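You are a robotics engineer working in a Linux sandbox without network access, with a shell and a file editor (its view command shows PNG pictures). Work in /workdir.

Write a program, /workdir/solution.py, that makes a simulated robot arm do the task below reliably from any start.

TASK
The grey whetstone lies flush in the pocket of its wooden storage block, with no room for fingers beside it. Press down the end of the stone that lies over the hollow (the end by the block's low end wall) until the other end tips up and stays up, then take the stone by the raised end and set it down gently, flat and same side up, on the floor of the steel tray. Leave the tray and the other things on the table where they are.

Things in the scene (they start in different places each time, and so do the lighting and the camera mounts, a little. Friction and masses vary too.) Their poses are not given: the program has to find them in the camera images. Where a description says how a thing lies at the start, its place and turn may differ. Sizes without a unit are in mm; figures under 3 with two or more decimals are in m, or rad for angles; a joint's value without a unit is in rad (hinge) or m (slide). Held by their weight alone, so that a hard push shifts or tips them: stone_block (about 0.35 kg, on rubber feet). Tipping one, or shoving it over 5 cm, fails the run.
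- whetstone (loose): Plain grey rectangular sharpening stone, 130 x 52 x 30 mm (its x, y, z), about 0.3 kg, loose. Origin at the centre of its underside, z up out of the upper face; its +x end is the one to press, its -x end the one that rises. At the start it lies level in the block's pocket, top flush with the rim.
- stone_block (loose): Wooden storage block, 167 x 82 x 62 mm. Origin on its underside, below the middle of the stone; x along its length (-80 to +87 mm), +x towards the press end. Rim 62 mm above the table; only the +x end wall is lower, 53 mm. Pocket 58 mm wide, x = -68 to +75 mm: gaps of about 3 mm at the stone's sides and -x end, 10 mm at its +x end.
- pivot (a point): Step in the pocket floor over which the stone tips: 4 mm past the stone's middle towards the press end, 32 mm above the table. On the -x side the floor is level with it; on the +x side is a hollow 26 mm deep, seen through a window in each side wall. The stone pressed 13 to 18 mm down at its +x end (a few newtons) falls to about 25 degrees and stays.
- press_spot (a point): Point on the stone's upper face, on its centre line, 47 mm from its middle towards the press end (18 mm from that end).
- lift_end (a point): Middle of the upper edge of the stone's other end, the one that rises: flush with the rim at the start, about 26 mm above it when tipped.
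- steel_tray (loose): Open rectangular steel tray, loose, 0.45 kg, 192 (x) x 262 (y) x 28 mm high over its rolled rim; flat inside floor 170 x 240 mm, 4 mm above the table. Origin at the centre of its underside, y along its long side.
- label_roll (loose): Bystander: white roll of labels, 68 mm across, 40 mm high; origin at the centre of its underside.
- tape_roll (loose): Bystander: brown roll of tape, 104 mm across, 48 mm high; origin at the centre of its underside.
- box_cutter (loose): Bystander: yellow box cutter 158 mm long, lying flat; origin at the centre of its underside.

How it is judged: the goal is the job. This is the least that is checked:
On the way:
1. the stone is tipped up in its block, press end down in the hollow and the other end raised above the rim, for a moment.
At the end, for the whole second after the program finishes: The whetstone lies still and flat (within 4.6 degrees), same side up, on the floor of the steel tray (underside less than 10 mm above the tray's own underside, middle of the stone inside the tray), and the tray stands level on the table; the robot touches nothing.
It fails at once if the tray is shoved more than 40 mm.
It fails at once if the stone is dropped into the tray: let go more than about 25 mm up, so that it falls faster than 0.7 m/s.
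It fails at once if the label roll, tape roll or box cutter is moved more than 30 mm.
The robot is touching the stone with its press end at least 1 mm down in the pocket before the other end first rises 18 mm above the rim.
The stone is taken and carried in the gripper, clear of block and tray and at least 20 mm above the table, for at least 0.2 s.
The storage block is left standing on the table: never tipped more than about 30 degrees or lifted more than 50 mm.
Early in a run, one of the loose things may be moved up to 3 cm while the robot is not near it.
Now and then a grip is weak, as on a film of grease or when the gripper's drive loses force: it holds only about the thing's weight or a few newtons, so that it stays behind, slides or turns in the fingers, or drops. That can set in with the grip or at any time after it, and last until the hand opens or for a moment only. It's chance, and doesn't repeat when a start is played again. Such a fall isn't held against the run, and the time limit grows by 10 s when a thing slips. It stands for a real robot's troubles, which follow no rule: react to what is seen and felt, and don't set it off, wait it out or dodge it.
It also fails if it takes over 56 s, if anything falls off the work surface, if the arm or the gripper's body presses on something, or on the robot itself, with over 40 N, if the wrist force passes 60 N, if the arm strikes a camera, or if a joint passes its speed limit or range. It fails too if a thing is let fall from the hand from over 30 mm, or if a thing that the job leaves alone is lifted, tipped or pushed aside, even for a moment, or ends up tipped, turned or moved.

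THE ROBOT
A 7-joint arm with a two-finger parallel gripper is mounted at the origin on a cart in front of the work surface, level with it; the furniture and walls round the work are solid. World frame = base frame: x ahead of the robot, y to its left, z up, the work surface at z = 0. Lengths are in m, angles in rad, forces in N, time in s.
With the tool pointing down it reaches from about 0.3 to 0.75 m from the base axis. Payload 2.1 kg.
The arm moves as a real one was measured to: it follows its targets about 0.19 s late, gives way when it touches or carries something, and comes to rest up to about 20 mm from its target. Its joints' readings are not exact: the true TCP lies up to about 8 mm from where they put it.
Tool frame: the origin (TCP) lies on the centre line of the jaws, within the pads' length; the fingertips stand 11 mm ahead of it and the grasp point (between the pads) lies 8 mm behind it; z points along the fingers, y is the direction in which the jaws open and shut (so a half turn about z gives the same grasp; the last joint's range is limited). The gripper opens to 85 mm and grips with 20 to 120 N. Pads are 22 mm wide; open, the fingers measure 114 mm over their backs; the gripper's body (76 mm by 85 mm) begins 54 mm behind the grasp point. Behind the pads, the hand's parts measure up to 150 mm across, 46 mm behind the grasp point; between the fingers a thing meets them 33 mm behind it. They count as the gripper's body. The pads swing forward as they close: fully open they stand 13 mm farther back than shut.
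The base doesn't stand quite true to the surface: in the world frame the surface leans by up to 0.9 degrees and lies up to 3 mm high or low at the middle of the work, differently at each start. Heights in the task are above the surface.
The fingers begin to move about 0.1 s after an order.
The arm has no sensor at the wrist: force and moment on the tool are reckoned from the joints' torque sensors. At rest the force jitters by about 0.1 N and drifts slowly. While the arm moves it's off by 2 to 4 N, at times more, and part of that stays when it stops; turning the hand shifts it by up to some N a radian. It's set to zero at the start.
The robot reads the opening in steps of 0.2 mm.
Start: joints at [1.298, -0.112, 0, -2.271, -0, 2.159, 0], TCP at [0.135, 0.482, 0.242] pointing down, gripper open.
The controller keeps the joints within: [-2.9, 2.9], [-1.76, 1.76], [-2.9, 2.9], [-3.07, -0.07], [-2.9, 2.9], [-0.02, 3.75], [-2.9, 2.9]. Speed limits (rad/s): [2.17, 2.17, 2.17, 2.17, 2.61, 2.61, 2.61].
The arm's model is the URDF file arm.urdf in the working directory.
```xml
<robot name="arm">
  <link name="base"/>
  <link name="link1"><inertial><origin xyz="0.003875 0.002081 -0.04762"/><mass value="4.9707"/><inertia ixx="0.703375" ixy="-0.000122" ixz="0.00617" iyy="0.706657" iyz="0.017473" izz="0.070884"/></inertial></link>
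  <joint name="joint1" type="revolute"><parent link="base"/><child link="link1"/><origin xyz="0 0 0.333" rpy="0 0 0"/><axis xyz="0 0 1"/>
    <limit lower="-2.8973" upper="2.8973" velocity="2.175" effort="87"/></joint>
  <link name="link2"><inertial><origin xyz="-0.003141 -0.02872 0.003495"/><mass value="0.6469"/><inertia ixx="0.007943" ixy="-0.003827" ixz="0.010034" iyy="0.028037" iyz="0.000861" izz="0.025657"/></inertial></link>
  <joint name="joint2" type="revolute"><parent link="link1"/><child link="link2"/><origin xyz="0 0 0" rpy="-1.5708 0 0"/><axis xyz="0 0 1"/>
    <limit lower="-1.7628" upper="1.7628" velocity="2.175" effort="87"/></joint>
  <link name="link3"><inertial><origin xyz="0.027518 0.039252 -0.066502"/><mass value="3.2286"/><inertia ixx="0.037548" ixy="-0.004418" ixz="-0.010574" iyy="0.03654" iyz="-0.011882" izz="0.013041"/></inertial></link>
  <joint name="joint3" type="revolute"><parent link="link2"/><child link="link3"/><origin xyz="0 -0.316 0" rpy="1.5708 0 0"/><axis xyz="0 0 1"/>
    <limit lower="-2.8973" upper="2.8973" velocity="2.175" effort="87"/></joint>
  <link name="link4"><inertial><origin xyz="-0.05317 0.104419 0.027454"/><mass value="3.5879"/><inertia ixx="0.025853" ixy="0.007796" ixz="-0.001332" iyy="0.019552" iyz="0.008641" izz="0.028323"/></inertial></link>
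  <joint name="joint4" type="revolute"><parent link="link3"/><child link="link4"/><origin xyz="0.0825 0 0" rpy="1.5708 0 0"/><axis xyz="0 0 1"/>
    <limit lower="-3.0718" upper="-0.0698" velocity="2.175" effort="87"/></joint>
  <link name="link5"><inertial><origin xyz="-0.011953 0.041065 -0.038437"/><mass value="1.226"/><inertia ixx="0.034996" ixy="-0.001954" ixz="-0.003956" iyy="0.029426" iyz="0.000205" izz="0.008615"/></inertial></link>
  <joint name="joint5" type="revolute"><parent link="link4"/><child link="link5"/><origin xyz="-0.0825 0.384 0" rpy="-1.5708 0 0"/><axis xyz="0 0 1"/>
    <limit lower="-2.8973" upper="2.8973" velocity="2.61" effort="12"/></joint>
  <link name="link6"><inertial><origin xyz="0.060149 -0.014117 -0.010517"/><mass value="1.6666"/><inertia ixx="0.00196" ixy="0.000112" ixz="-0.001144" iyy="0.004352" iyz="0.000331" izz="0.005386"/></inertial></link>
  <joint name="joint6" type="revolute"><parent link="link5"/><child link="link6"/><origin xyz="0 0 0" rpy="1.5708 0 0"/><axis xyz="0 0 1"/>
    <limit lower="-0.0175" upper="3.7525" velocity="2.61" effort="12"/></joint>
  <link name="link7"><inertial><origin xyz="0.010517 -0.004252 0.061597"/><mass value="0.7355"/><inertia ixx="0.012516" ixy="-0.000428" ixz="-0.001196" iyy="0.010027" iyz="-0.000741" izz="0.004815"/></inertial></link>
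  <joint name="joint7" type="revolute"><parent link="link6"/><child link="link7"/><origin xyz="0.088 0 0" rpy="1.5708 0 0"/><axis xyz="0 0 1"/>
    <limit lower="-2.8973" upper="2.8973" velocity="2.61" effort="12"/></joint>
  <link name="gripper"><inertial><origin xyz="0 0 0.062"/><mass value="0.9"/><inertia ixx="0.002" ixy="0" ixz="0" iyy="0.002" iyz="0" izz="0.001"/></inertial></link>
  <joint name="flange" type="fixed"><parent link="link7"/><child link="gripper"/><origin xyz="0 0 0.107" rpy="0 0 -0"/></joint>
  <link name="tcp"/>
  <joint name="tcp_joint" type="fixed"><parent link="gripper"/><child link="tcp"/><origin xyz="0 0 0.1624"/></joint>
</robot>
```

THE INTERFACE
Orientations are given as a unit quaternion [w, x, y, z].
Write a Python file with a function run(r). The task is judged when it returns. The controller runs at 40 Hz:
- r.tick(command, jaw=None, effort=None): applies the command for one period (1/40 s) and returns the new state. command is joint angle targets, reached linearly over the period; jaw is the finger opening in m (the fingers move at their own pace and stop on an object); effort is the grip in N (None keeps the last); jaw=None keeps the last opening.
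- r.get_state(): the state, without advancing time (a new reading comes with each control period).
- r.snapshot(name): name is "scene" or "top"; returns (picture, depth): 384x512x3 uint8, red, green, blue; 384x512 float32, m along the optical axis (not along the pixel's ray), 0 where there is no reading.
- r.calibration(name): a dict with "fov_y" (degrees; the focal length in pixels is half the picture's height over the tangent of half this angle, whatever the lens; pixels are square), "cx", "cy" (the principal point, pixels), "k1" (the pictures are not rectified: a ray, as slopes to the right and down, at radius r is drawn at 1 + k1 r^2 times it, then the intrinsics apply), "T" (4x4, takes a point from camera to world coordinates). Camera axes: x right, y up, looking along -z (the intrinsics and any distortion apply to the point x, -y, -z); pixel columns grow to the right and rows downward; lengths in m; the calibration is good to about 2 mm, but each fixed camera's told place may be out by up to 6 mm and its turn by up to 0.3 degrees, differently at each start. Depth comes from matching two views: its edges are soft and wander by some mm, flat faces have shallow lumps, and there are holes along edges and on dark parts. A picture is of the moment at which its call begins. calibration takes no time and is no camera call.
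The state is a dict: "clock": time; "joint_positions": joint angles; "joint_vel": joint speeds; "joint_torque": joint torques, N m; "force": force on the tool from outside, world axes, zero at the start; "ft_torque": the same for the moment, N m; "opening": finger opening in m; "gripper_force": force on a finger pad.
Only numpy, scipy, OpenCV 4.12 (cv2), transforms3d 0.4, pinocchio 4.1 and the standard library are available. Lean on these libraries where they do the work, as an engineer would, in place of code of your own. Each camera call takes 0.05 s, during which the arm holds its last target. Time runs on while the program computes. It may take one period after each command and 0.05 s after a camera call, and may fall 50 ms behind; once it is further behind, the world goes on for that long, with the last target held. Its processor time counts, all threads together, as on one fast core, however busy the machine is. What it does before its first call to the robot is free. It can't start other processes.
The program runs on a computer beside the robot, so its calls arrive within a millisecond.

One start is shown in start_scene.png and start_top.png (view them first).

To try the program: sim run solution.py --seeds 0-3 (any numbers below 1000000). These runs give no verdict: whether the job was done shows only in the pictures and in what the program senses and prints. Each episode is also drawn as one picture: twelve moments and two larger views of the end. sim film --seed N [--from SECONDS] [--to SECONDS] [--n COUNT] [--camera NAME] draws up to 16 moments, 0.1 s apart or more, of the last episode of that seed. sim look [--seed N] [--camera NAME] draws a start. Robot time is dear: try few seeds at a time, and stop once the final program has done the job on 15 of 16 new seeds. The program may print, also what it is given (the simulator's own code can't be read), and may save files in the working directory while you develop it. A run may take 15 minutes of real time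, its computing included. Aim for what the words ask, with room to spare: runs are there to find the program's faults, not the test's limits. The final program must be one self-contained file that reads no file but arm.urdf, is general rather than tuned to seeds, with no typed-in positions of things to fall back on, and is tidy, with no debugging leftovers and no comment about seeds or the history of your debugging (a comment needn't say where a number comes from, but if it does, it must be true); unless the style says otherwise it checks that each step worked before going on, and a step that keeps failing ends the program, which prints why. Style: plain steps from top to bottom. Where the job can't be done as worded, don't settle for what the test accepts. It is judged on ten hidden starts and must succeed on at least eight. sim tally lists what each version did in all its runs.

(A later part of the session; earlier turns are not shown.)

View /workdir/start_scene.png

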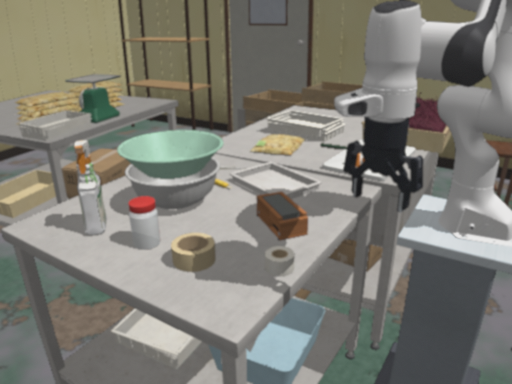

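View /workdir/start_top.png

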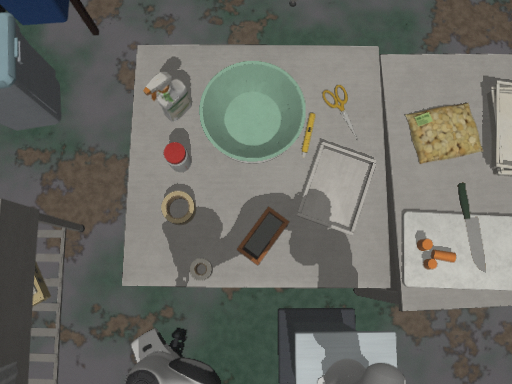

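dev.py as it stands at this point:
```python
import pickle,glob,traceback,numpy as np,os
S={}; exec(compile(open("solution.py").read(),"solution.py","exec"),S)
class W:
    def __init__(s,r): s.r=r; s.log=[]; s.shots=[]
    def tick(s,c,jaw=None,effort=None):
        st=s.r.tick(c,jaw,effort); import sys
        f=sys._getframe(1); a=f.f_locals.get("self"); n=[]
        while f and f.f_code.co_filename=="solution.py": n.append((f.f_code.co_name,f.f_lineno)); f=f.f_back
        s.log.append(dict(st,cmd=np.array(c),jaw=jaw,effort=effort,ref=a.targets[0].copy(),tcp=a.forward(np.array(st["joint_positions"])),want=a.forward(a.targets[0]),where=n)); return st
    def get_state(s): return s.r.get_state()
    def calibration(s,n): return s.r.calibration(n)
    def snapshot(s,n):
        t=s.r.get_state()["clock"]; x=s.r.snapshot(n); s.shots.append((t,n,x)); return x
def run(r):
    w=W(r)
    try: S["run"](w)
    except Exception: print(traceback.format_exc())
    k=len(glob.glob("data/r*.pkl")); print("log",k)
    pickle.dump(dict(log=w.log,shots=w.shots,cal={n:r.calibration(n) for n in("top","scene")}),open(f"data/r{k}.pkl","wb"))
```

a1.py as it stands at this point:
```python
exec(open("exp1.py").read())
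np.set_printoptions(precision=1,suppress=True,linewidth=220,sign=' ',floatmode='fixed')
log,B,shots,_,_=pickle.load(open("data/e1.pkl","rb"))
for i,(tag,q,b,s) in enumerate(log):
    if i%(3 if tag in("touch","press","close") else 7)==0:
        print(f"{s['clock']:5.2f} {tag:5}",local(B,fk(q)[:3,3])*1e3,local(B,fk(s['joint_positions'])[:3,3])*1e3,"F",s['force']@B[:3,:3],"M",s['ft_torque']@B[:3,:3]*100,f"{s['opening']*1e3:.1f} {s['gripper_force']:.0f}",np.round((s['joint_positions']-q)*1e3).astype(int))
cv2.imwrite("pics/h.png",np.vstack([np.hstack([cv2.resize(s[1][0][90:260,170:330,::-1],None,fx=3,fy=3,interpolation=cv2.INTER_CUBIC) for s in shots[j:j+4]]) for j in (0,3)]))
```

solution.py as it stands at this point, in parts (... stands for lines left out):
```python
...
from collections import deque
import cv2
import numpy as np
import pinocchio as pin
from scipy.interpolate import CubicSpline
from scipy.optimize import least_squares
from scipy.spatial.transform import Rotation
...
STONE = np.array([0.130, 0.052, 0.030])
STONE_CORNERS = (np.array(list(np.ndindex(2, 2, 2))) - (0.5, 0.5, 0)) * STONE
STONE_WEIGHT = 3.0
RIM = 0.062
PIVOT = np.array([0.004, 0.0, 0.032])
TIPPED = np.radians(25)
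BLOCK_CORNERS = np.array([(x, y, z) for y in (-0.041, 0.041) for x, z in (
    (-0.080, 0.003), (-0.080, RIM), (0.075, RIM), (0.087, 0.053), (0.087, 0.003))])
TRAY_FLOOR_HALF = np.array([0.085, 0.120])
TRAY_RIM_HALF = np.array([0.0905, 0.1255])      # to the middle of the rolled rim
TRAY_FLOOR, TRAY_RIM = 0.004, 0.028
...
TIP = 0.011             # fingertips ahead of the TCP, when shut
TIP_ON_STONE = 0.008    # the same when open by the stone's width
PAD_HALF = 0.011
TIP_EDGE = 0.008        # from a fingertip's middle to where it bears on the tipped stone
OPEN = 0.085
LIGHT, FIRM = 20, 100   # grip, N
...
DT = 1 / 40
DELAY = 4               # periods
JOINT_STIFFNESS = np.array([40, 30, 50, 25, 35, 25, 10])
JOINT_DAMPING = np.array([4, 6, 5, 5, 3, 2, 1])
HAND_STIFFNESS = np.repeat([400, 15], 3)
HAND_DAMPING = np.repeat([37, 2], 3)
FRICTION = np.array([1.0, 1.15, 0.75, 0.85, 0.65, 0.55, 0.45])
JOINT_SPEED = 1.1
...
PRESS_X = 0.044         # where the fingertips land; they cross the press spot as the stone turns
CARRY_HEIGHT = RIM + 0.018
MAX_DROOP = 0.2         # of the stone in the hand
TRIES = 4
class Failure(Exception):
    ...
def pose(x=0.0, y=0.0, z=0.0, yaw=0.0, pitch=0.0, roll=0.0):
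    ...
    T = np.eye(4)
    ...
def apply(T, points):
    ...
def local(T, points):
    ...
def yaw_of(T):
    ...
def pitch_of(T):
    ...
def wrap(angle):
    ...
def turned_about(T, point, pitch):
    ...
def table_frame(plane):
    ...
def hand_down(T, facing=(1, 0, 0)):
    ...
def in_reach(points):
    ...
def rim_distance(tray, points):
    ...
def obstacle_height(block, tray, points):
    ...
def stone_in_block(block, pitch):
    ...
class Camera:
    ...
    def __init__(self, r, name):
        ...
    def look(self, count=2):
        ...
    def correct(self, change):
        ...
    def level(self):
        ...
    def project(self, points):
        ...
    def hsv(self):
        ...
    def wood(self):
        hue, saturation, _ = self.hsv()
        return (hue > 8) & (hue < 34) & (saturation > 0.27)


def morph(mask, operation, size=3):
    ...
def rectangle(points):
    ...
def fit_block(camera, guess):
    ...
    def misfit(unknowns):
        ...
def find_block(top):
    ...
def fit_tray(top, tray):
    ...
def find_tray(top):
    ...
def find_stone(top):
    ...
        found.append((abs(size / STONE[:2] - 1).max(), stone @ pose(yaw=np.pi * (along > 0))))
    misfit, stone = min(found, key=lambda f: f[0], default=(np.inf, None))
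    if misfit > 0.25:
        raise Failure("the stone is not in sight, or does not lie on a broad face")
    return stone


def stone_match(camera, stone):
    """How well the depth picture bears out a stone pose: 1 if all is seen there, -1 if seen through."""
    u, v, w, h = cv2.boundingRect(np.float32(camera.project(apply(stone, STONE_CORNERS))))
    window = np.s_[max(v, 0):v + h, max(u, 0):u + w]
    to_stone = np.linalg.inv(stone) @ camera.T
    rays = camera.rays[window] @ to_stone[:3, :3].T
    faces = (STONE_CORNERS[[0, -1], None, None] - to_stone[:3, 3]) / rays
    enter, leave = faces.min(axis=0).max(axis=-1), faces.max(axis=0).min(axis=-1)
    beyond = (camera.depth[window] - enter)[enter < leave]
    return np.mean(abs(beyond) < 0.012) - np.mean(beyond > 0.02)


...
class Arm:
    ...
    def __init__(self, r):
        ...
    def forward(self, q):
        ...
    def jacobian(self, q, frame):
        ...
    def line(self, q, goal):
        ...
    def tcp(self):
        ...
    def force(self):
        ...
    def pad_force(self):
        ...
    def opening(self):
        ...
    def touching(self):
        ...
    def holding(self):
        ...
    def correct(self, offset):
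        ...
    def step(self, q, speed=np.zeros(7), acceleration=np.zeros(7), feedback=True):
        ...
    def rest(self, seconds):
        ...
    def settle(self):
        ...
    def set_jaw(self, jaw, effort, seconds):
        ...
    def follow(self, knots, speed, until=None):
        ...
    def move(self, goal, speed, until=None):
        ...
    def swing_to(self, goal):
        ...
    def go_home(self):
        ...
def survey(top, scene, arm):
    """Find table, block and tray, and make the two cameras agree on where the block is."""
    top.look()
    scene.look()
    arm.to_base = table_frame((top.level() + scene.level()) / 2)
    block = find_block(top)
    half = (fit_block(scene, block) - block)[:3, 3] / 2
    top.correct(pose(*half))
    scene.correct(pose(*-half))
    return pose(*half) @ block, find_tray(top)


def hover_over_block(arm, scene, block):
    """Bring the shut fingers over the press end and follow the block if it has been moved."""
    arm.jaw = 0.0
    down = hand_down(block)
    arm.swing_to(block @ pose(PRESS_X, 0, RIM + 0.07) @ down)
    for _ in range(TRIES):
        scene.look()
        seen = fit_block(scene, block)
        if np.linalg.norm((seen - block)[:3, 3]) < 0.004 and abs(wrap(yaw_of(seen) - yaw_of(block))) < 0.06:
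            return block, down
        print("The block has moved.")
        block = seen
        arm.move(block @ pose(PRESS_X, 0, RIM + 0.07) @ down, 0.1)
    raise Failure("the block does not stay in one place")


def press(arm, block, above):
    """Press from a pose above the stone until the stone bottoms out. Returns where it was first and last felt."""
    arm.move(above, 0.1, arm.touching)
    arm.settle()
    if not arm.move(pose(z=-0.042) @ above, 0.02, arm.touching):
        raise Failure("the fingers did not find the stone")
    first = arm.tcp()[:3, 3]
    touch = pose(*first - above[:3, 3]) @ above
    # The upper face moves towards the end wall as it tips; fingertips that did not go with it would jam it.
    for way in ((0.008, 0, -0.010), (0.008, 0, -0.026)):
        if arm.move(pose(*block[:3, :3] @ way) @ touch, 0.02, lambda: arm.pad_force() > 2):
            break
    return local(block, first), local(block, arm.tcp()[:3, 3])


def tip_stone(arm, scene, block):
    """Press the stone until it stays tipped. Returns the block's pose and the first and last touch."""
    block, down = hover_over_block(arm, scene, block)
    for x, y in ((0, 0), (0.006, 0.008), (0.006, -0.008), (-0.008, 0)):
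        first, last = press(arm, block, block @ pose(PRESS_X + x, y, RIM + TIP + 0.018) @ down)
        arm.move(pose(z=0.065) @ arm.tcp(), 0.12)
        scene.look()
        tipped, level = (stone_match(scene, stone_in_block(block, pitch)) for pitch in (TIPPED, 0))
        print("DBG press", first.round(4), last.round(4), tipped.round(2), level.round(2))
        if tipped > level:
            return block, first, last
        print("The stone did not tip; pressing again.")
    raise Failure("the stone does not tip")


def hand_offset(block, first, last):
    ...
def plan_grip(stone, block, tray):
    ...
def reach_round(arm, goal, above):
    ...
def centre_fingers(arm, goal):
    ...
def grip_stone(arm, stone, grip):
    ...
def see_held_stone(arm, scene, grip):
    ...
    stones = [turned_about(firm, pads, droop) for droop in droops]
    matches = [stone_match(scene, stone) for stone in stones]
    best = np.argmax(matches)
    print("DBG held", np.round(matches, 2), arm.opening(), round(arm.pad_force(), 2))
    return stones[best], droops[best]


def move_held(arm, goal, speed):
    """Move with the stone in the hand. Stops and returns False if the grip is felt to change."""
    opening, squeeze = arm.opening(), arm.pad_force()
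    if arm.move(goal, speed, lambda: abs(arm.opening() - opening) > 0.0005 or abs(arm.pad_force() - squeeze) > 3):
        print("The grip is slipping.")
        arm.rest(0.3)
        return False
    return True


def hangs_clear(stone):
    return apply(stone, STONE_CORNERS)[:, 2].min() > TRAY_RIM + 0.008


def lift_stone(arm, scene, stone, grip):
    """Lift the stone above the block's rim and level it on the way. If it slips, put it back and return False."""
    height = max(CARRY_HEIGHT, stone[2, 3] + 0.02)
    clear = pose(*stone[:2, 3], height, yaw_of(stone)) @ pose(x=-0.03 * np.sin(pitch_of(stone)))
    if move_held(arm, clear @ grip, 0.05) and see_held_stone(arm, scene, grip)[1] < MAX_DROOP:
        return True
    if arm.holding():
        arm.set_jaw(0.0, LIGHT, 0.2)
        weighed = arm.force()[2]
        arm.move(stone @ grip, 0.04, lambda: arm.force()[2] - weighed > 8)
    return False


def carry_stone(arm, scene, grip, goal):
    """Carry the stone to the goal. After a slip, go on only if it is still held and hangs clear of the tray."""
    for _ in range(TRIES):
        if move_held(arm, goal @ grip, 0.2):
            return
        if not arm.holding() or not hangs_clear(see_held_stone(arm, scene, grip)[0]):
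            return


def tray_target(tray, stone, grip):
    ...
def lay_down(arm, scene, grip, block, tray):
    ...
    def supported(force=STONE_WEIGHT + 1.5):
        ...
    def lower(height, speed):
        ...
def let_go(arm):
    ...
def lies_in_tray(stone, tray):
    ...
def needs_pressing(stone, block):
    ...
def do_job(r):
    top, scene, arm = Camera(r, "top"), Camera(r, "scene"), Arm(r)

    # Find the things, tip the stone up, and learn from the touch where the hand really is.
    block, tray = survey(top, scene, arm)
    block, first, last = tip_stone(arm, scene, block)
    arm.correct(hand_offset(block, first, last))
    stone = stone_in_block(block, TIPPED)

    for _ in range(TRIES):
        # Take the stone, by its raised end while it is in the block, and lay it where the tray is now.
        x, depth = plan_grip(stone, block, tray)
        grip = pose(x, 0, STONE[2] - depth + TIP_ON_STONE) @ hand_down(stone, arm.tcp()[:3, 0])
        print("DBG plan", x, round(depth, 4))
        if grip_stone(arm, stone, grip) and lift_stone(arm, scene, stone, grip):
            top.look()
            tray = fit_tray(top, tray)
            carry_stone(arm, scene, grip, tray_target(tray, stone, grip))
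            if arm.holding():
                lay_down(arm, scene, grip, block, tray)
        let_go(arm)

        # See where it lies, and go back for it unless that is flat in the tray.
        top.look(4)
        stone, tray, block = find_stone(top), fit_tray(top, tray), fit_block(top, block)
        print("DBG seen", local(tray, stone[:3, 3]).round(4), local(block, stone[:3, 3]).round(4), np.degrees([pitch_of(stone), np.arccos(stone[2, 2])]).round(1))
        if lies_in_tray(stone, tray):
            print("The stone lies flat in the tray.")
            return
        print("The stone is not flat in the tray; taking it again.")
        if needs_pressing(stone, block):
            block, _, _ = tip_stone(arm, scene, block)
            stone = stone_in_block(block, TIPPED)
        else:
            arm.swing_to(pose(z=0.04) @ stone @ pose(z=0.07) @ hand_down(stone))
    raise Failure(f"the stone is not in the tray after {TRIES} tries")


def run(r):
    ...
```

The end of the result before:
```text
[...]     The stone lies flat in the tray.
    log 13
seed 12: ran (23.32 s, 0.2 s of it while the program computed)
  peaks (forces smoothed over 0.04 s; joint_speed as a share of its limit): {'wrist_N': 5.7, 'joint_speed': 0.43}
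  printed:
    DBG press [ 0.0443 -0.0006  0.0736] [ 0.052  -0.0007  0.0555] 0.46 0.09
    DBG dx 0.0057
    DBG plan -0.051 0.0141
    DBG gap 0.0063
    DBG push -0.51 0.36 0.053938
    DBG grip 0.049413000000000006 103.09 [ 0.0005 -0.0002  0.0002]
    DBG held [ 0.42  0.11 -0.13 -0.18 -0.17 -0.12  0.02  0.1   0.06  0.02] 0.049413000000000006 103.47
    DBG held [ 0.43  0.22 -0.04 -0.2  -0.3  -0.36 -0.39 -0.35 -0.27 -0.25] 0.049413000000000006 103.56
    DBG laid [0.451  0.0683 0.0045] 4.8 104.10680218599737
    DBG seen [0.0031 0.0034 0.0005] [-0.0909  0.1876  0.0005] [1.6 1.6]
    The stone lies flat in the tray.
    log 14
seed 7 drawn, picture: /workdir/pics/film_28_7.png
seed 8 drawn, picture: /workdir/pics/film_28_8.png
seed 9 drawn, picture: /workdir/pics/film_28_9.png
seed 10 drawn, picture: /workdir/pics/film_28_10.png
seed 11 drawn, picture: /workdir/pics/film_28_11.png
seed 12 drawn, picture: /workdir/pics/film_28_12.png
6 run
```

```bash
cd /workdir; cat > ed4.py <<'E'
exec(open("ed1.py").read().split("rep('''")[0])
between("    beyond = (camera.depth","\n\n# ----",'''    outside = (abs(local(stone, camera.points[window]) - (0, 0, STONE[2] / 2)) - STONE / 2).max(axis=-1)
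    on_surface = abs(outside) < 0.007
    seen_through = (camera.depth[window] > leave) & ~on_surface
    return np.mean(on_surface[enter < leave]) - np.mean(seen_through[enter < leave])
''')
open("solution.py","w").write(s)
E
python3 ed4.py; cat > a6.py <<'E'
import pickle,numpy as np,cv2,sys
import solution as s
np.set_printoptions(precision=2,suppress=True,linewidth=200)
class R:
    def __init__(s,d): s.d=d; s.i=0
    def calibration(s,n): return s.d["cal"][n]
    def snapshot(s,n): s.i+=1; assert s.d["shots"][s.i-1][1]==n; return s.d["shots"][s.i-1][2]
    def get_state(s): return s.d["log"][0]
for k in range(9,15):
    d=pickle.load(open(f"data/r{k}.pkl","rb")); r=R(d); top,sc,arm=s.Camera(r,"top"),s.Camera(r,"scene"),s.Arm(r); b,t=s.survey(top,sc,arm)
    for name in("lift_stone","carry_stone"):
        f=np.array([(l["gripper_force"],l["opening"]*1e3) for l in d["log"] if any(w[0]==name for w in l["where"])]); print(k,name,abs(f-f[0]).max(0),end=" ")
    r.i=6; sc.look(); print("tip",np.array([s.stone_match(sc,s.stone_in_block(b,p)) for p in(s.TIPPED,0)]))
    for i in(8,12):
        r.i=i; l=[l for l in d["log"] if l["clock"]<=d["shots"][i][0]][-1]; arm.tcp=lambda:l["tcp"]; arm.state=l
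        s.see_held_stone(arm,sc,s.pose(-.051,0,.024)@s.hand_down(b))
d=pickle.load(open(f"data/r2.pkl","rb")); r=R(d); top,sc,arm=s.Camera(r,"top"),s.Camera(r,"scene"),s.Arm(r); b,t=s.survey(top,sc,arm)
r.i=6; sc.look(); print("untipped",np.array([s.stone_match(sc,s.stone_in_block(b,p)) for p in(s.TIPPED,0)]))
E
python3 a6.py
```

```text
9 lift_stone [0.74 0.18] 9 carry_stone [0.13 0.  ] tip [0.42 0.5 ]
DBG held [0.73 0.32 0.03 0.   0.17 0.21 0.2  0.14 0.11 0.07] 0.049232000000000005 103.19
DBG held [ 0.44  0.4   0.03 -0.19 -0.31 -0.39 -0.37 -0.31 -0.28 -0.26] 0.049232000000000005 103.3
10 lift_stone [0.29 0.  ] 10 carry_stone [0.09 0.  ] tip [0.52 0.32]
DBG held [0.74 0.58 0.44 0.43 0.41 0.37 0.35 0.31 0.28 0.23] 0.049413000000000006 103.79
DBG held [ 0.67  0.58  0.25  0.   -0.18 -0.23 -0.12 -0.02 -0.05 -0.09] 0.049413000000000006 103.71
11 lift_stone [0.96 0.  ] 11 carry_stone [0.16 0.  ] tip [0.49 0.39]
DBG held [0.7  0.46 0.22 0.21 0.23 0.24 0.25 0.27 0.26 0.19] 0.049413000000000006 103.35
DBG held [ 0.51  0.41  0.12 -0.09 -0.24 -0.32 -0.14  0.01 -0.02 -0.04] 0.049413000000000006 103.47
12 lift_stone [0.36 0.  ] 12 carry_stone [0.13 0.  ] tip [0.49 0.45]
DBG held [0.74 0.36 0.07 0.03 0.14 0.17 0.13 0.11 0.1  0.06] 0.049413000000000006 103.4
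DBG held [ 0.62  0.33  0.04 -0.17 -0.28 -0.38 -0.33 -0.2  -0.16 -0.14] 0.049413000000000006 103.51
13 lift_stone [0.73 0.  ] 13 carry_stone [0.14 0.  ] tip [0.49 0.44]
DBG held [ 0.65  0.2  -0.07 -0.07  0.07  0.18  0.14  0.09  0.06 -0.01] 0.049413000000000006 103.23
DBG held [ 0.55  0.4   0.17 -0.03 -0.16 -0.28 -0.25 -0.17 -0.15 -0.12] 0.049413000000000006 103.35
14 lift_stone [0.39 0.  ] 14 carry_stone [0.12 0.  ] tip [0.46 0.44]
DBG held [ 0.64  0.26 -0.05 -0.06  0.03  0.21  0.17  0.16  0.1   0.06] 0.049413000000000006 103.47
DBG held [ 0.58  0.31  0.01 -0.17 -0.29 -0.36 -0.28 -0.2  -0.15 -0.13] 0.049413000000000006 103.56
untipped [0.32 0.57]
```

```bash
cd /workdir; cat > ed5.py <<'E'
exec(open("ed1.py").read().split("rep('''")[0])
rep('''def stone_match(''','''def end_height(camera, block):
    """How far the stone's -x end is seen to stand above the block's rim."""
    p = local(block, camera.points[in_reach(camera.points)])
    end = (abs(p - (-0.040, 0, 0.075)) < (0.025, 0.022, 0.028)).all(axis=1)
    return np.percentile(p[end, 2], 85) - RIM if end.sum() > 10 else 0.0


def stone_match(''')
between("        tipped, level = (stone","            return block, first",'''        print("DBG press", first.round(4), last.round(4), round(end_height(scene, block), 4))
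        if end_height(scene, block) > 0.011:
''')
between("def move_held","def hangs_clear",'''def move_held(arm, goal, speed, tolerance):
    """Move with the stone in the hand. Stops and returns False if the pad force changes by over the tolerance."""
    squeeze = arm.pad_force()
    if arm.move(goal, speed, lambda: abs(arm.pad_force() - squeeze) > tolerance):
        print("The grip is slipping.")
        arm.rest(0.3)
        return False
    return True


''')
rep("clear @ grip, 0.05)","clear @ grip, 0.05, tolerance=3.0)")
rep("goal @ grip, 0.2)","goal @ grip, 0.2, tolerance=0.5)")
open("solution.py","w").write(s)
E
python3 ed5.py; cat > a7.py <<'E'
exec(open("a6.py").read().split("for k in")[0])
for k in [0,2]+list(range(3,15)):
    d=pickle.load(open(f"data/r{k}.pkl","rb")); r=R(d); top,sc,arm=s.Camera(r,"top"),s.Camera(r,"scene"),s.Arm(r); b,t=s.survey(top,sc,arm)
    o=[]
    for i in(2,4,6): r.i=i; sc.look(); o.append(s.end_height(sc,b)*1e3)
    print(k,np.array(o),round(np.degrees(s.yaw_of(b))))
E
python3 a7.py
cat > inj.py <<'E'
exec(open("dev.py").read())
import sys
MODE,FUNC,AFTER,LAST=SCEN
t0=W.tick; Z=dict(n=0,on=0,done=False)
def tick(s,c,jaw=None,effort=None):
    f=sys._getframe(1); names=[]
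    while f: names.append(f.f_code.co_name); f=f.f_back
    if FUNC in names: Z["n"]+=1
    if not Z["done"] and Z["n"]>=AFTER*40:
        if Z["on"]==0: print("INJECT",MODE,s.r.get_state()["clock"])
        Z["on"]+=1
        if jaw>0.06 or Z["on"]>LAST*40: Z["done"]=True
        else: jaw=MODE
    st=s.r.tick(c,jaw,effort); f=sys._getframe(1); a=f.f_locals.get("self"); n=[]
    while f and f.f_code.co_filename=="solution.py": n.append((f.f_code.co_name,f.f_lineno)); f=f.f_back
    s.log.append(dict(st,cmd=np.array(c),jaw=jaw,effort=effort,ref=a.targets[0].copy(),tcp=a.forward(st["joint_positions"]),want=a.forward(a.targets[0]),where=n)); return st
W.tick=tick
E
mk(){ echo "SCEN=$2" > $1.py; cat inj.py >> $1.py; }
mk iA '(0.0521,"lift_stone",1.0,99)'; mk iB '(0.0521,"carry_stone",0.9,99)'; mk iC '(0.062,"carry_stone",0.8,0.4)'
sim run iA.py --seeds 13; sim run iB.py --seeds 14; sim run iC.py --seeds 15
```

```text
0 [2.77 2.56 4.3 ] -123
2 [2.14 0.87 1.13] -123
3 [ 4.31  9.35 19.06] 129
4 [ 2.28  1.13 14.53] 153
5 [ 1.81  0.8  19.72] 127
6 [ 0.17  0.77 17.75] 164
7 [ 0.7   2.82 18.72] -169
8 [ 2.33  1.91 15.84] -123
9 [ 0.51  3.42 14.2 ] 135
10 [ 1.23  1.64 18.1 ] -145
11 [ 3.76  2.32 18.67] 174
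12 [-1.15 -0.37 16.76] 145
13 [ 0.97  2.89 22.82] 120
14 [ 1.02 -0.03 20.03] 139
seed 13: ran (45.73 s, 0.26 s of it while the program computed)
  peaks (forces smoothed over 0.04 s; joint_speed as a share of its limit): {'wrist_N': 6.89, 'joint_speed': 0.43}
  printed:
    DBG press [ 0.0439 -0.0004  0.0759] [ 0.0519 -0.0005  0.0578] 0.0176
    DBG dx 0.0057
    DBG plan -0.051 0.0141
    DBG gap 0.0003
    DBG grip 0.049413000000000006 103.07 [-0.0006  0.     -0.0006]
    INJECT 0.0521 12.3083
    The grip is slipping.
    DBG seen [-0.0851  0.3539  0.0331] [0.0035 0.0005 0.0331] [11.4 11.4]
    The stone is not flat in the tray; taking it again.
    DBG press [ 0.0442 -0.0005  0.0672] [ 0.0481 -0.0013  0.0634] 0.0101
    The stone did not tip; pressing again.
    DBG press [0.0493 0.0079 0.0631] [0.0538 0.0076 0.0571] 0.015
    DBG plan -0.051 0.0141
    DBG gap 0.0012
    DBG grip 0.049413000000000006 103.19 [-0.0005 -0.0005 -0.0007]
    DBG held [0.73 0.38 0.08 0.04 0.17 0.22 0.2  0.17 0.13 0.11] 0.049413000000000006 103.66
    DBG held [ 0.55  0.23 -0.09 -0.25 -0.32 -0.38 -0.32 -0.23 -0.21 -0.2 ] 0.049413000000000006 103.61
    DBG laid [0.5793 0.0379 0.004 ] 4.8 104.34547916986048
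    DBG seen [-0.0027  0.0061  0.0033] [-0.2397  0.262   0.0033] [0.7 0.7]
    The stone lies flat in the tray.
    log 15
seed 13 drawn, picture: /workdir/pics/film_29_13.png
1 run
seed 14: ran (19.18 s, 0.23 s of it while the program computed)
  peaks (forces smoothed over 0.04 s; joint_speed as a share of its limit): {'wrist_N': 6.3, 'joint_speed': 0.34}
  printed:
    The block has moved.
    The block has moved.
    DBG press [ 0.0437 -0.      0.0751] [0.0437 0.     0.0751] -0.0003
    The stone did not tip; pressing again.
    DBG press [0.0496 0.0077 0.0752] [0.055  0.0075 0.0681] -0.0015
    The stone did not tip; pressing again.
    DBG press [ 0.0497 -0.0081  0.0751] [ 0.0497 -0.008   0.0751] -0.0003
    The stone did not tip; pressing again.
    DBG press [0.0353 0.0001 0.0752] [0.0352 0.0002 0.0752] -0.0008
    The stone did not tip; pressing again.
    Stopped: the stone does not tip.
    log 16
seed 14 drawn, picture: /workdir/pics/film_30_14.png
1 run
seed 15: ran (35.68 s, 0.2 s of it while the program computed)
  peaks (forces smoothed over 0.04 s; joint_speed as a share of its limit): {'wrist_N': 12.62, 'joint_speed': 0.43}
  printed:
    DBG press [ 0.0442 -0.0002  0.0822] [0.0517 0.0003 0.0651] 0.0191
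    DBG dx 0.0036
    DBG plan -0.051 0.0141
    DBG gap 0.0132
    DBG push -1.39 0.57 0.060997
    DBG grip 0.049413000000000006 101.97 [ 0.0007 -0.0001 -0.0003]
    DBG held [ 0.78  0.23 -0.04 -0.14  0.25  0.23  0.23  0.11  0.04  0.02] 0.049413000000000006 103.08
    INJECT 0.062 14.05
    The grip is slipping.
    DBG seen [ 0.1607  0.152  -0.0006] [-0.1576  0.0586 -0.0006] [0.1 0.1]
    The stone is not flat in the tray; taking it again.
    DBG plan -0.0 0.018
    DBG gap 0.0023
    DBG grip 0.049775 108.14 [ 0.0003 -0.0001 -0.0011]
    DBG held [ 0.59  0.45  0.2   0.02 -0.07 -0.13 -0.15 -0.15 -0.15 -0.1 ] 0.049775 107.75
    DBG held [ 0.5   0.4   0.2   0.05 -0.04 -0.09 -0.13 -0.12 -0.1  -0.08] 0.049775 107.71
    DBG laid [0.4965 0.027  0.0048] 4.6 108.12693357467651
    DBG seen [ 0.0019 -0.0036  0.004 ] [-0.3665  0.1335  0.004 ] [0.7 0.7]
    The stone lies flat in the tray.
    log 17
seed 15 drawn, picture: /workdir/pics/film_31_15.png
1 run
```

View /workdir/pics/film_30_14.png

```bash
cd /workdir; cat > a8.py <<'E'
exec(open("a6.py").read().split("for k in")[0])
np.set_printoptions(precision=4)
d=pickle.load(open(f"data/r16.pkl","rb")); r=R(d); top,sc,arm=s.Camera(r,"top"),s.Camera(r,"scene"),s.Arm(r); b,t=s.survey(top,sc,arm)
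print(b[:2,3],s.yaw_of(b)); ims=[]
for i in range(2,len(d["shots"]),2)[:8]:
    r.i=i; sc.look(); b=s.fit_block(sc,b); print(d["shots"][i][0],b[:2,3],s.yaw_of(b))
    o=sc.picture.astype(np.uint8); o[sc.wood()]=(255,0,255); o=cv2.resize(o[150:270,200:340,::-1],None,fx=4,fy=4,interpolation=0)
    for p in sc.project(s.apply(b,s.BLOCK_CORNERS)): cv2.circle(o,tuple(((p-[200,150]+.5)*4).astype(int)),3,(0,255,0),-1)
    ims.append(o)
cv2.imwrite("pics/h.png",np.vstack([np.hstack(ims[:3]),np.hstack(ims[3:6])]))
E
python3 a8.py
```

View /workdir/pics/h.png

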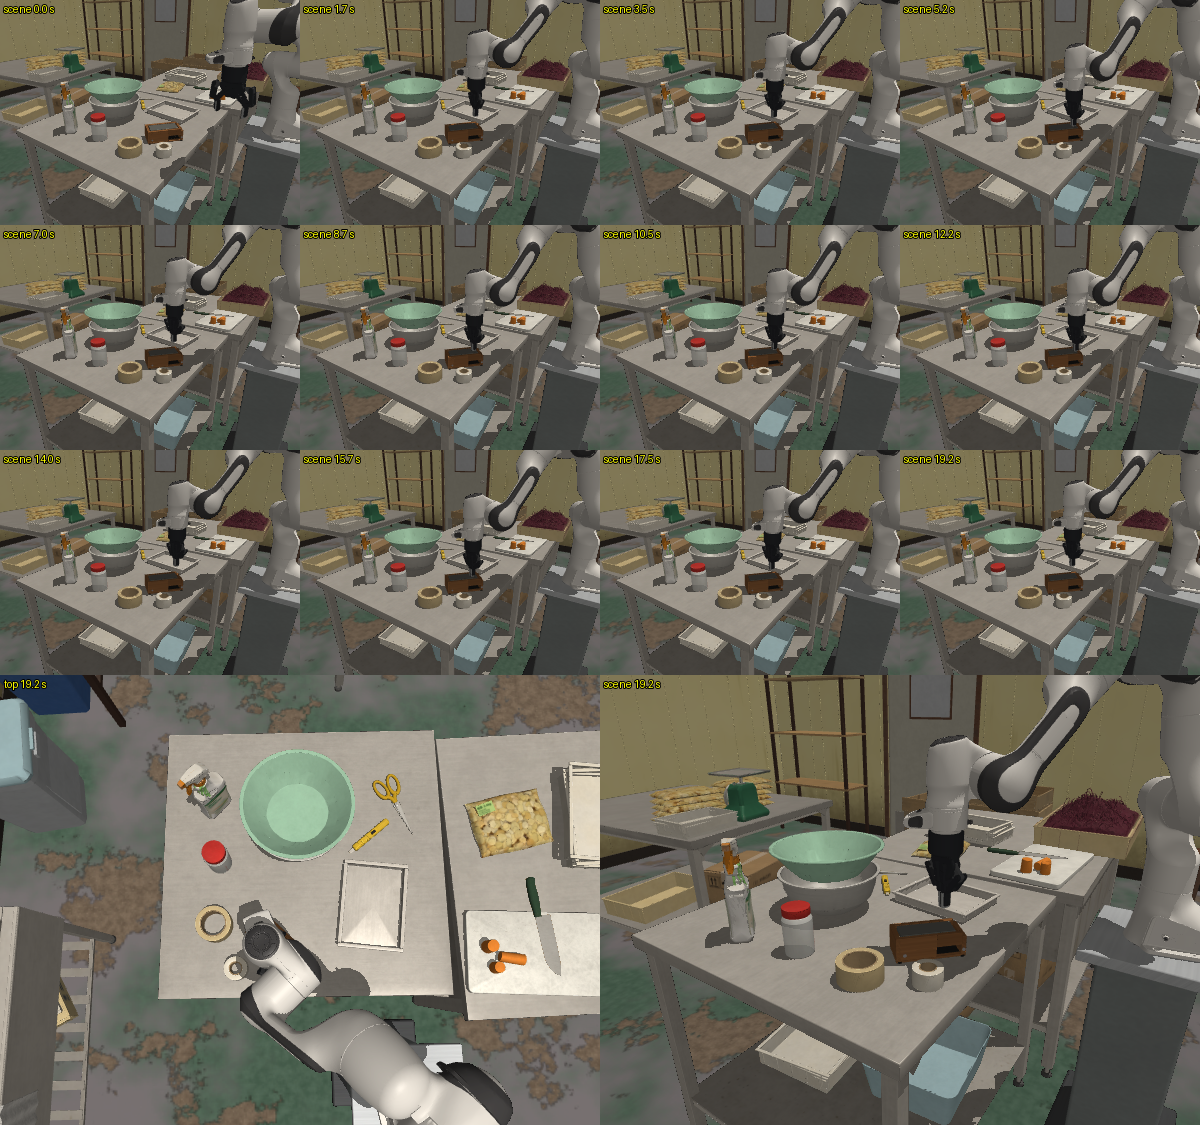

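```text
[0.4491 0.3689] -2.3442988205047453
0.15 [0.4491 0.3689] -2.3686256717333762
2.1083 [0.4322 0.3883] -2.2058808157091936
2.8333 [0.4248 0.3939] -2.0567945531365597
3.5583 [0.4248 0.393 ] -2.038399057484136
7.1833 [0.4253 0.3931] -2.062681431025658
10.9833 [0.4298 0.3893] -2.1563749554858513
14.0333 [0.4243 0.3939] -2.0540796327797506
17.7833 [0.4247 0.3935] -2.057222061801263
```

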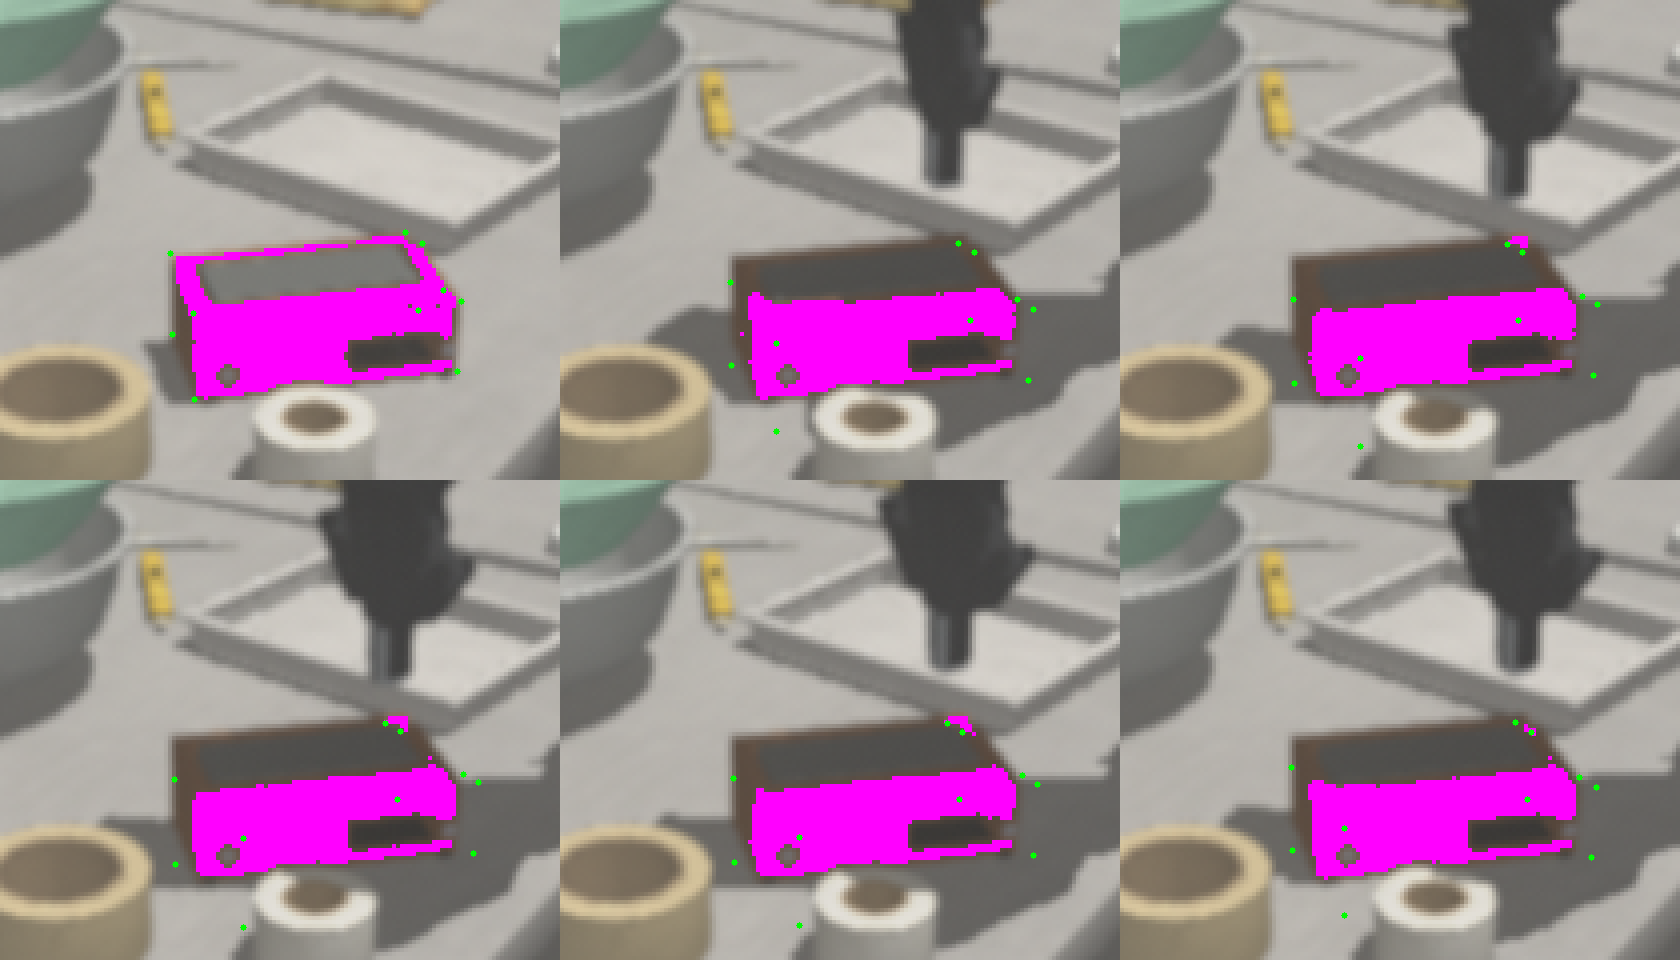

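```bash
cd /workdir; cat > a9.py <<'E'
exec(open("a6.py").read().split("for k in")[0])
np.set_printoptions(precision=1)
def wood(th):
    def f(self):
        h,sa,_=self.hsv(); return (h>5)&(h<34)&(sa>th)
    return f
w0=s.Camera.wood
for k in range(3,18):
    s.Camera.wood=w0
    d=pickle.load(open(f"data/r{k}.pkl","rb")); r=R(d); top,sc,arm=s.Camera(r,"top"),s.Camera(r,"scene"),s.Arm(r); b,t=s.survey(top,sc,arm)
    o=[]
    for th in(.27,.2,.15,.12):
        s.Camera.wood=wood(th); r.i=2; sc.look(); A=s.fit_block(sc,b); sc.look(); B=s.fit_block(sc,b); T=s.fit_block(top,b)
        o+=[np.linalg.norm((A-B)[:3,3])*1e3]
    r.i=2; sc.look(); D0,P0=sc.depth,sc.points; sc.look()
    def frac(D,P):
        near=lambda P:(abs(s.local(b,P)-(0.003,0,.04))<(.12,.08,.032)).all(-1)
        m=(near(P0)|near(P))&np.isfinite(D0+D); return np.mean(abs(D-D0)[m]>.012)*100, np.percentile(abs(D-D0)[m],90)*1e3
    def sh(n):
        D=np.roll(sc.depth,n,1); return frac(D,cv2.transform(sc.rays*D[...,None],sc.T[:3]))
    # what else moved between the first and the last top picture
    tops=[x for x in d["shots"] if x[1]=="top"]; t2=np.zeros(2)
    if len(tops)>2:
        r.i=len(d["shots"])-4; top.look(4); t2=(s.fit_tray(top,t)-t)[:2,3]*1e3; s.Camera.wood=w0; b2=(s.fit_block(top,b)-b)[:2,3]*1e3
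    print(k,np.array(o),np.array([sh(n) for n in(0,2,3,5)]).T.ravel(),"tray",t2,"block",b2)
E
python3 a9.py
```

```text
Traceback (most recent call last):
  File "/workdir/a9.py", line 24, in <module>
    r.i=len(d["shots"])-4; top.look(4); t2=(s.fit_tray(top,t)-t)[:2,3]*1e3; s.Camera.wood=w0; b2=(s.fit_block(top,b)-b)[:2,3]*1e3
                           ~~~~~~~~^^^
  File "/workdir/solution.py", line 141, in look
    pictures, depths = zip(*[self.r.snapshot(self.name) for _ in range(count)])
                             ~~~~~~~~~~~~~~~^^^^^^^^^^^
  File "<string>", line 7, in snapshot
AssertionError
```

```bash
cd /workdir; sed -i 's/if len(tops)>2:/b2=t2\n    if all(x[1]=="top" for x in d["shots"][-4:]):/' a9.py; python3 a9.py
```

```text
3 [0.9 0.5 0.  1.1] [  8.2  22.4  28.9  39.2   9.6  35.8  62.4 102.1] tray [0. 0.] block [0. 0.]
4 [0.3 1.2 1.  0.4] [ 4.  23.6 37.2 51.2  6.9 19.9 28.  53.5] tray [-0.3 -0.2] block [-0.1  0. ]
5 [1.7 1.8 2.6 1.7] [ 4.6 24.4 29.4 37.9  8.5 32.8 51.6 87.4] tray [ 0.4 -1.1] block [-0.3 -0.2]
6 [0.8 1.6 1.3 1.2] [ 2.7  8.6 19.5 50.9  6.  11.1 16.4 30.1] tray [-0.3 -0.2] block [ 0.1 -0. ]
7 [2.3 3.9 3.3 3.7] [ 4.7 16.8 21.9 31.   8.  18.4 24.9 46. ] tray [0.2 0.3] block [-0.4 -1. ]
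8 [0. 0. 0. 0.] [ 3.9 15.7 21.9 31.   6.2 16.2 22.8 41.2] tray [0.4 0.4] block [-0.  0.]
9 [2.6 1.4 2.  2.3] [ 9.2 26.1 34.5 42.1 11.7 30.9 44.3 81.4] tray [-0.9  0.3] block [-0. -0.]
10 [2.7 1.1 1.4 0.8] [ 6.1 16.9 21.4 28.9  8.3 20.9 27.8 54. ] tray [-0.8 -0.2] block [-0.  0.]
11 [1.2 1.5 1.4 0.8] [ 4.2 12.9 21.6 46.7  7.3 14.8 20.9 35.9] tray [ 0.4 -0.2] block [ 0. -0.]
12 [2.4 0.9 1.3 0.6] [ 4.3 27.4 34.  42.6  7.3 22.5 32.2 64.1] tray [0.6 0.1] block [-0. -0.]
13 [0. 0. 0. 0.] [ 7.6 22.6 30.1 44.  10.2 28.4 53.7 99.6] tray [-0.1 -0.4] block [ 0. -0.]
14 [0.3 0.6 0.8 0.3] [ 3.2 28.6 34.4 44.   7.6 25.5 36.1 59.2] tray [-0.3 -1.3] block [-0.3  0.2]
15 [0.8 1.3 0.9 1.1] [ 3.7 21.  31.1 41.7  6.5 18.  27.3 51.7] tray [ 0.4 -0.2] block [ 0.2 -0.4]
16 [25.8  4.4  4.4  3.5] [ 3.3 18.7 23.4 30.7  6.7 21.1 31.3 53.8] tray [0. 0.] block [0. 0.]
17 [1.4 0.9 1.8 0.7] [ 8.5 24.4 29.6 39.7 10.  33.8 62.9 98.5] tray [-0.2  0.2] block [-0. -0.]
```

```bash
cd /workdir; cat > ed6.py <<'E'
exec(open("ed1.py").read().split("rep('''")[0])
rep("(hue > 8) & (hue < 34) & (saturation > 0.27)","(hue > 5) & (hue < 34) & (saturation > 0.19)")
rep('''def end_height(''','''def has_moved(block, before, after):
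    """Whether two pictures' points differ in and round the block; unlike its colour, they ignore the arm's shadow."""
    both = np.isfinite(before[..., 0] + after[..., 0]) & (in_reach(before) | in_reach(after))
    points = local(block, [before[both], after[both]])
    near = (abs(points - (0, 0, 0.04)) < (0.12, 0.08, 0.032)).all(axis=-1).any(axis=0)
    return np.mean(np.linalg.norm(points[0, near] - points[1, near], axis=1) > 0.012) > 0.16


def end_height(''')
rep('''    top.look()
    scene.look()
    arm.to_base''','''    scene.look()
    top.look()
    arm.to_base''')
between("def hover_over_block","def press(",'''def hover_over_block(arm, top, scene, block):
    """Bring the shut fingers over the press end. If the block was moved meanwhile, step back and find it again."""
    arm.jaw = 0.0
    for looks_left in (2, 1, 0):
        before = scene.points
        arm.swing_to(block @ pose(PRESS_X, 0, RIM + 0.08) @ hand_down(block))
        scene.look()
        if not has_moved(block, before, scene.points):
            return block
        if looks_left:
            print("The block seems to have moved; looking again.")
            arm.go_home()
            scene.look()
            top.look()
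            block = fit_block(top, block)
    return block


''')
rep("def tip_stone(arm, scene, block):","def tip_stone(arm, top, scene, block):")
rep("block, down = hover_over_block(arm, scene, block)","block = hover_over_block(arm, top, scene, block)")
rep("RIM + TIP + 0.018) @ down)","RIM + TIP + 0.018) @ hand_down(block))")
s=s.replace("tip_stone(arm, scene, block)","tip_stone(arm, top, scene, block)")
rep("        top.look(4)\n","        scene.look()\n        top.look(4)\n")
rep("arm.pad_force() > 2)","arm.pad_force() > 3)")
open("solution.py","w").write(s)
E
python3 ed6.py
mk(){ echo "SCEN=$2" > $1.py; cat inj.py >> $1.py; }
mk iB '(0.0521,"carry_stone",0.9,99)'
cat >> iB.py <<'E'
hm=S["has_moved"]; C=[0]
def fake(*a):
    C[0]+=1; x=hm(*a); print("has_moved",x); return x or C[0]==1
S["has_moved"]=fake
E
mk iD '(0.0521,"carry_stone",0.5,99)'
sim run iB.py --seeds 14;  sim run iD.py --seeds 16
```

```text
seed 14: ran (43.19 s, 0.24 s of it while the program computed)
  peaks (forces smoothed over 0.04 s; joint_speed as a share of its limit): {'wrist_N': 21.36, 'joint_speed': 0.42}
  printed:
    has_moved False
    The block seems to have moved; looking again.
    has_moved False
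    DBG press [ 0.0436 -0.0004  0.0751] [ 0.0518 -0.001   0.0598] 0.0191
    DBG dx -0.0003
    DBG plan -0.051 0.0141
    DBG gap 0.0103
    DBG push 0.04 0.5 0.05792
    DBG grip 0.049413000000000006 103.57 [ 0.0006  0.0003 -0.0002]
    DBG held [0.6  0.36 0.24 0.23 0.27 0.25 0.21 0.17 0.14 0.13] 0.049232000000000005 103.83
    INJECT 0.0521 16.55
    The grip is slipping.
    DBG held [-0.79 -0.79 -0.79 -0.67 -0.52 -0.41 -0.32 -0.27 -0.23 -0.22] 0.052128 0.0
    DBG held [-0.79 -0.79 -0.79 -0.7  -0.56 -0.44 -0.34 -0.29 -0.24 -0.2 ] 0.052128 0.0
    DBG laid [0.5824 0.3202 0.0017] 9.9 0.0
    DBG seen [ 0.1642  0.0745 -0.0027] [ 0.054   0.1174 -0.0027] [1.4 1.4]
    The stone is not flat in the tray; taking it again.
    DBG plan -0.0 0.018
    DBG gap 0.0182
    DBG push 0.1 0.38 0.066065
    DBG grip 0.049956 109.07 [ 0.0001  0.0002 -0.0009]
    DBG held [ 0.56  0.43  0.24  0.1  -0.02 -0.12 -0.17 -0.17 -0.13 -0.05] 0.049956 108.59
    DBG held [ 0.57  0.52  0.36  0.19 -0.03 -0.09 -0.16 -0.16 -0.09 -0.07] 0.049956 108.46
    DBG laid [0.5502 0.08   0.0029] 4.6 109.12939667701721
    DBG seen [0.0074 0.0045 0.002 ] [0.137  0.2682 0.002 ] [1.8 1.8]
    The stone lies flat in the tray.
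    log 18
seed 14 drawn, picture: /workdir/pics/film_32_14.png
1 run
seed 16: stopped at 19.89 s: the arm or the gripper's body pressed on something with over 40 N (gripper body on mint_basin_c4) (19.89 s, 0.17 s of it while the program computed)
  peaks (forces smoothed over 0.04 s; joint_speed as a share of its limit): {'wrist_N': 28.13, 'joint_speed': 0.38}
  printed:
    DBG press [ 0.0435 -0.0003  0.0798] [ 0.0513 -0.0001  0.0615] 0.013
    DBG dx 0.0067
    DBG plan -0.051 0.0141
    DBG gap 0.0043
    DBG grip 0.049413000000000006 102.41 [ 0.0001 -0.0009 -0.0005]
    DBG held [0.61 0.39 0.15 0.15 0.21 0.18 0.18 0.2  0.15 0.11] 0.049232000000000005 103.3
    INJECT 0.0521 13.3667
    The grip is slipping.
    DBG held [-0.83 -0.82 -0.82 -0.71 -0.51 -0.41 -0.3  -0.28 -0.22 -0.17] 0.052128 0.0
    DBG held [-0.83 -0.81 -0.79 -0.67 -0.5  -0.41 -0.29 -0.26 -0.23 -0.2 ] 0.052128 0.0
    DBG laid [0.6393 0.1292 0.0217] 9.7 0.0
seed 16 drawn, picture: /workdir/pics/film_33_16.png
1 run
```

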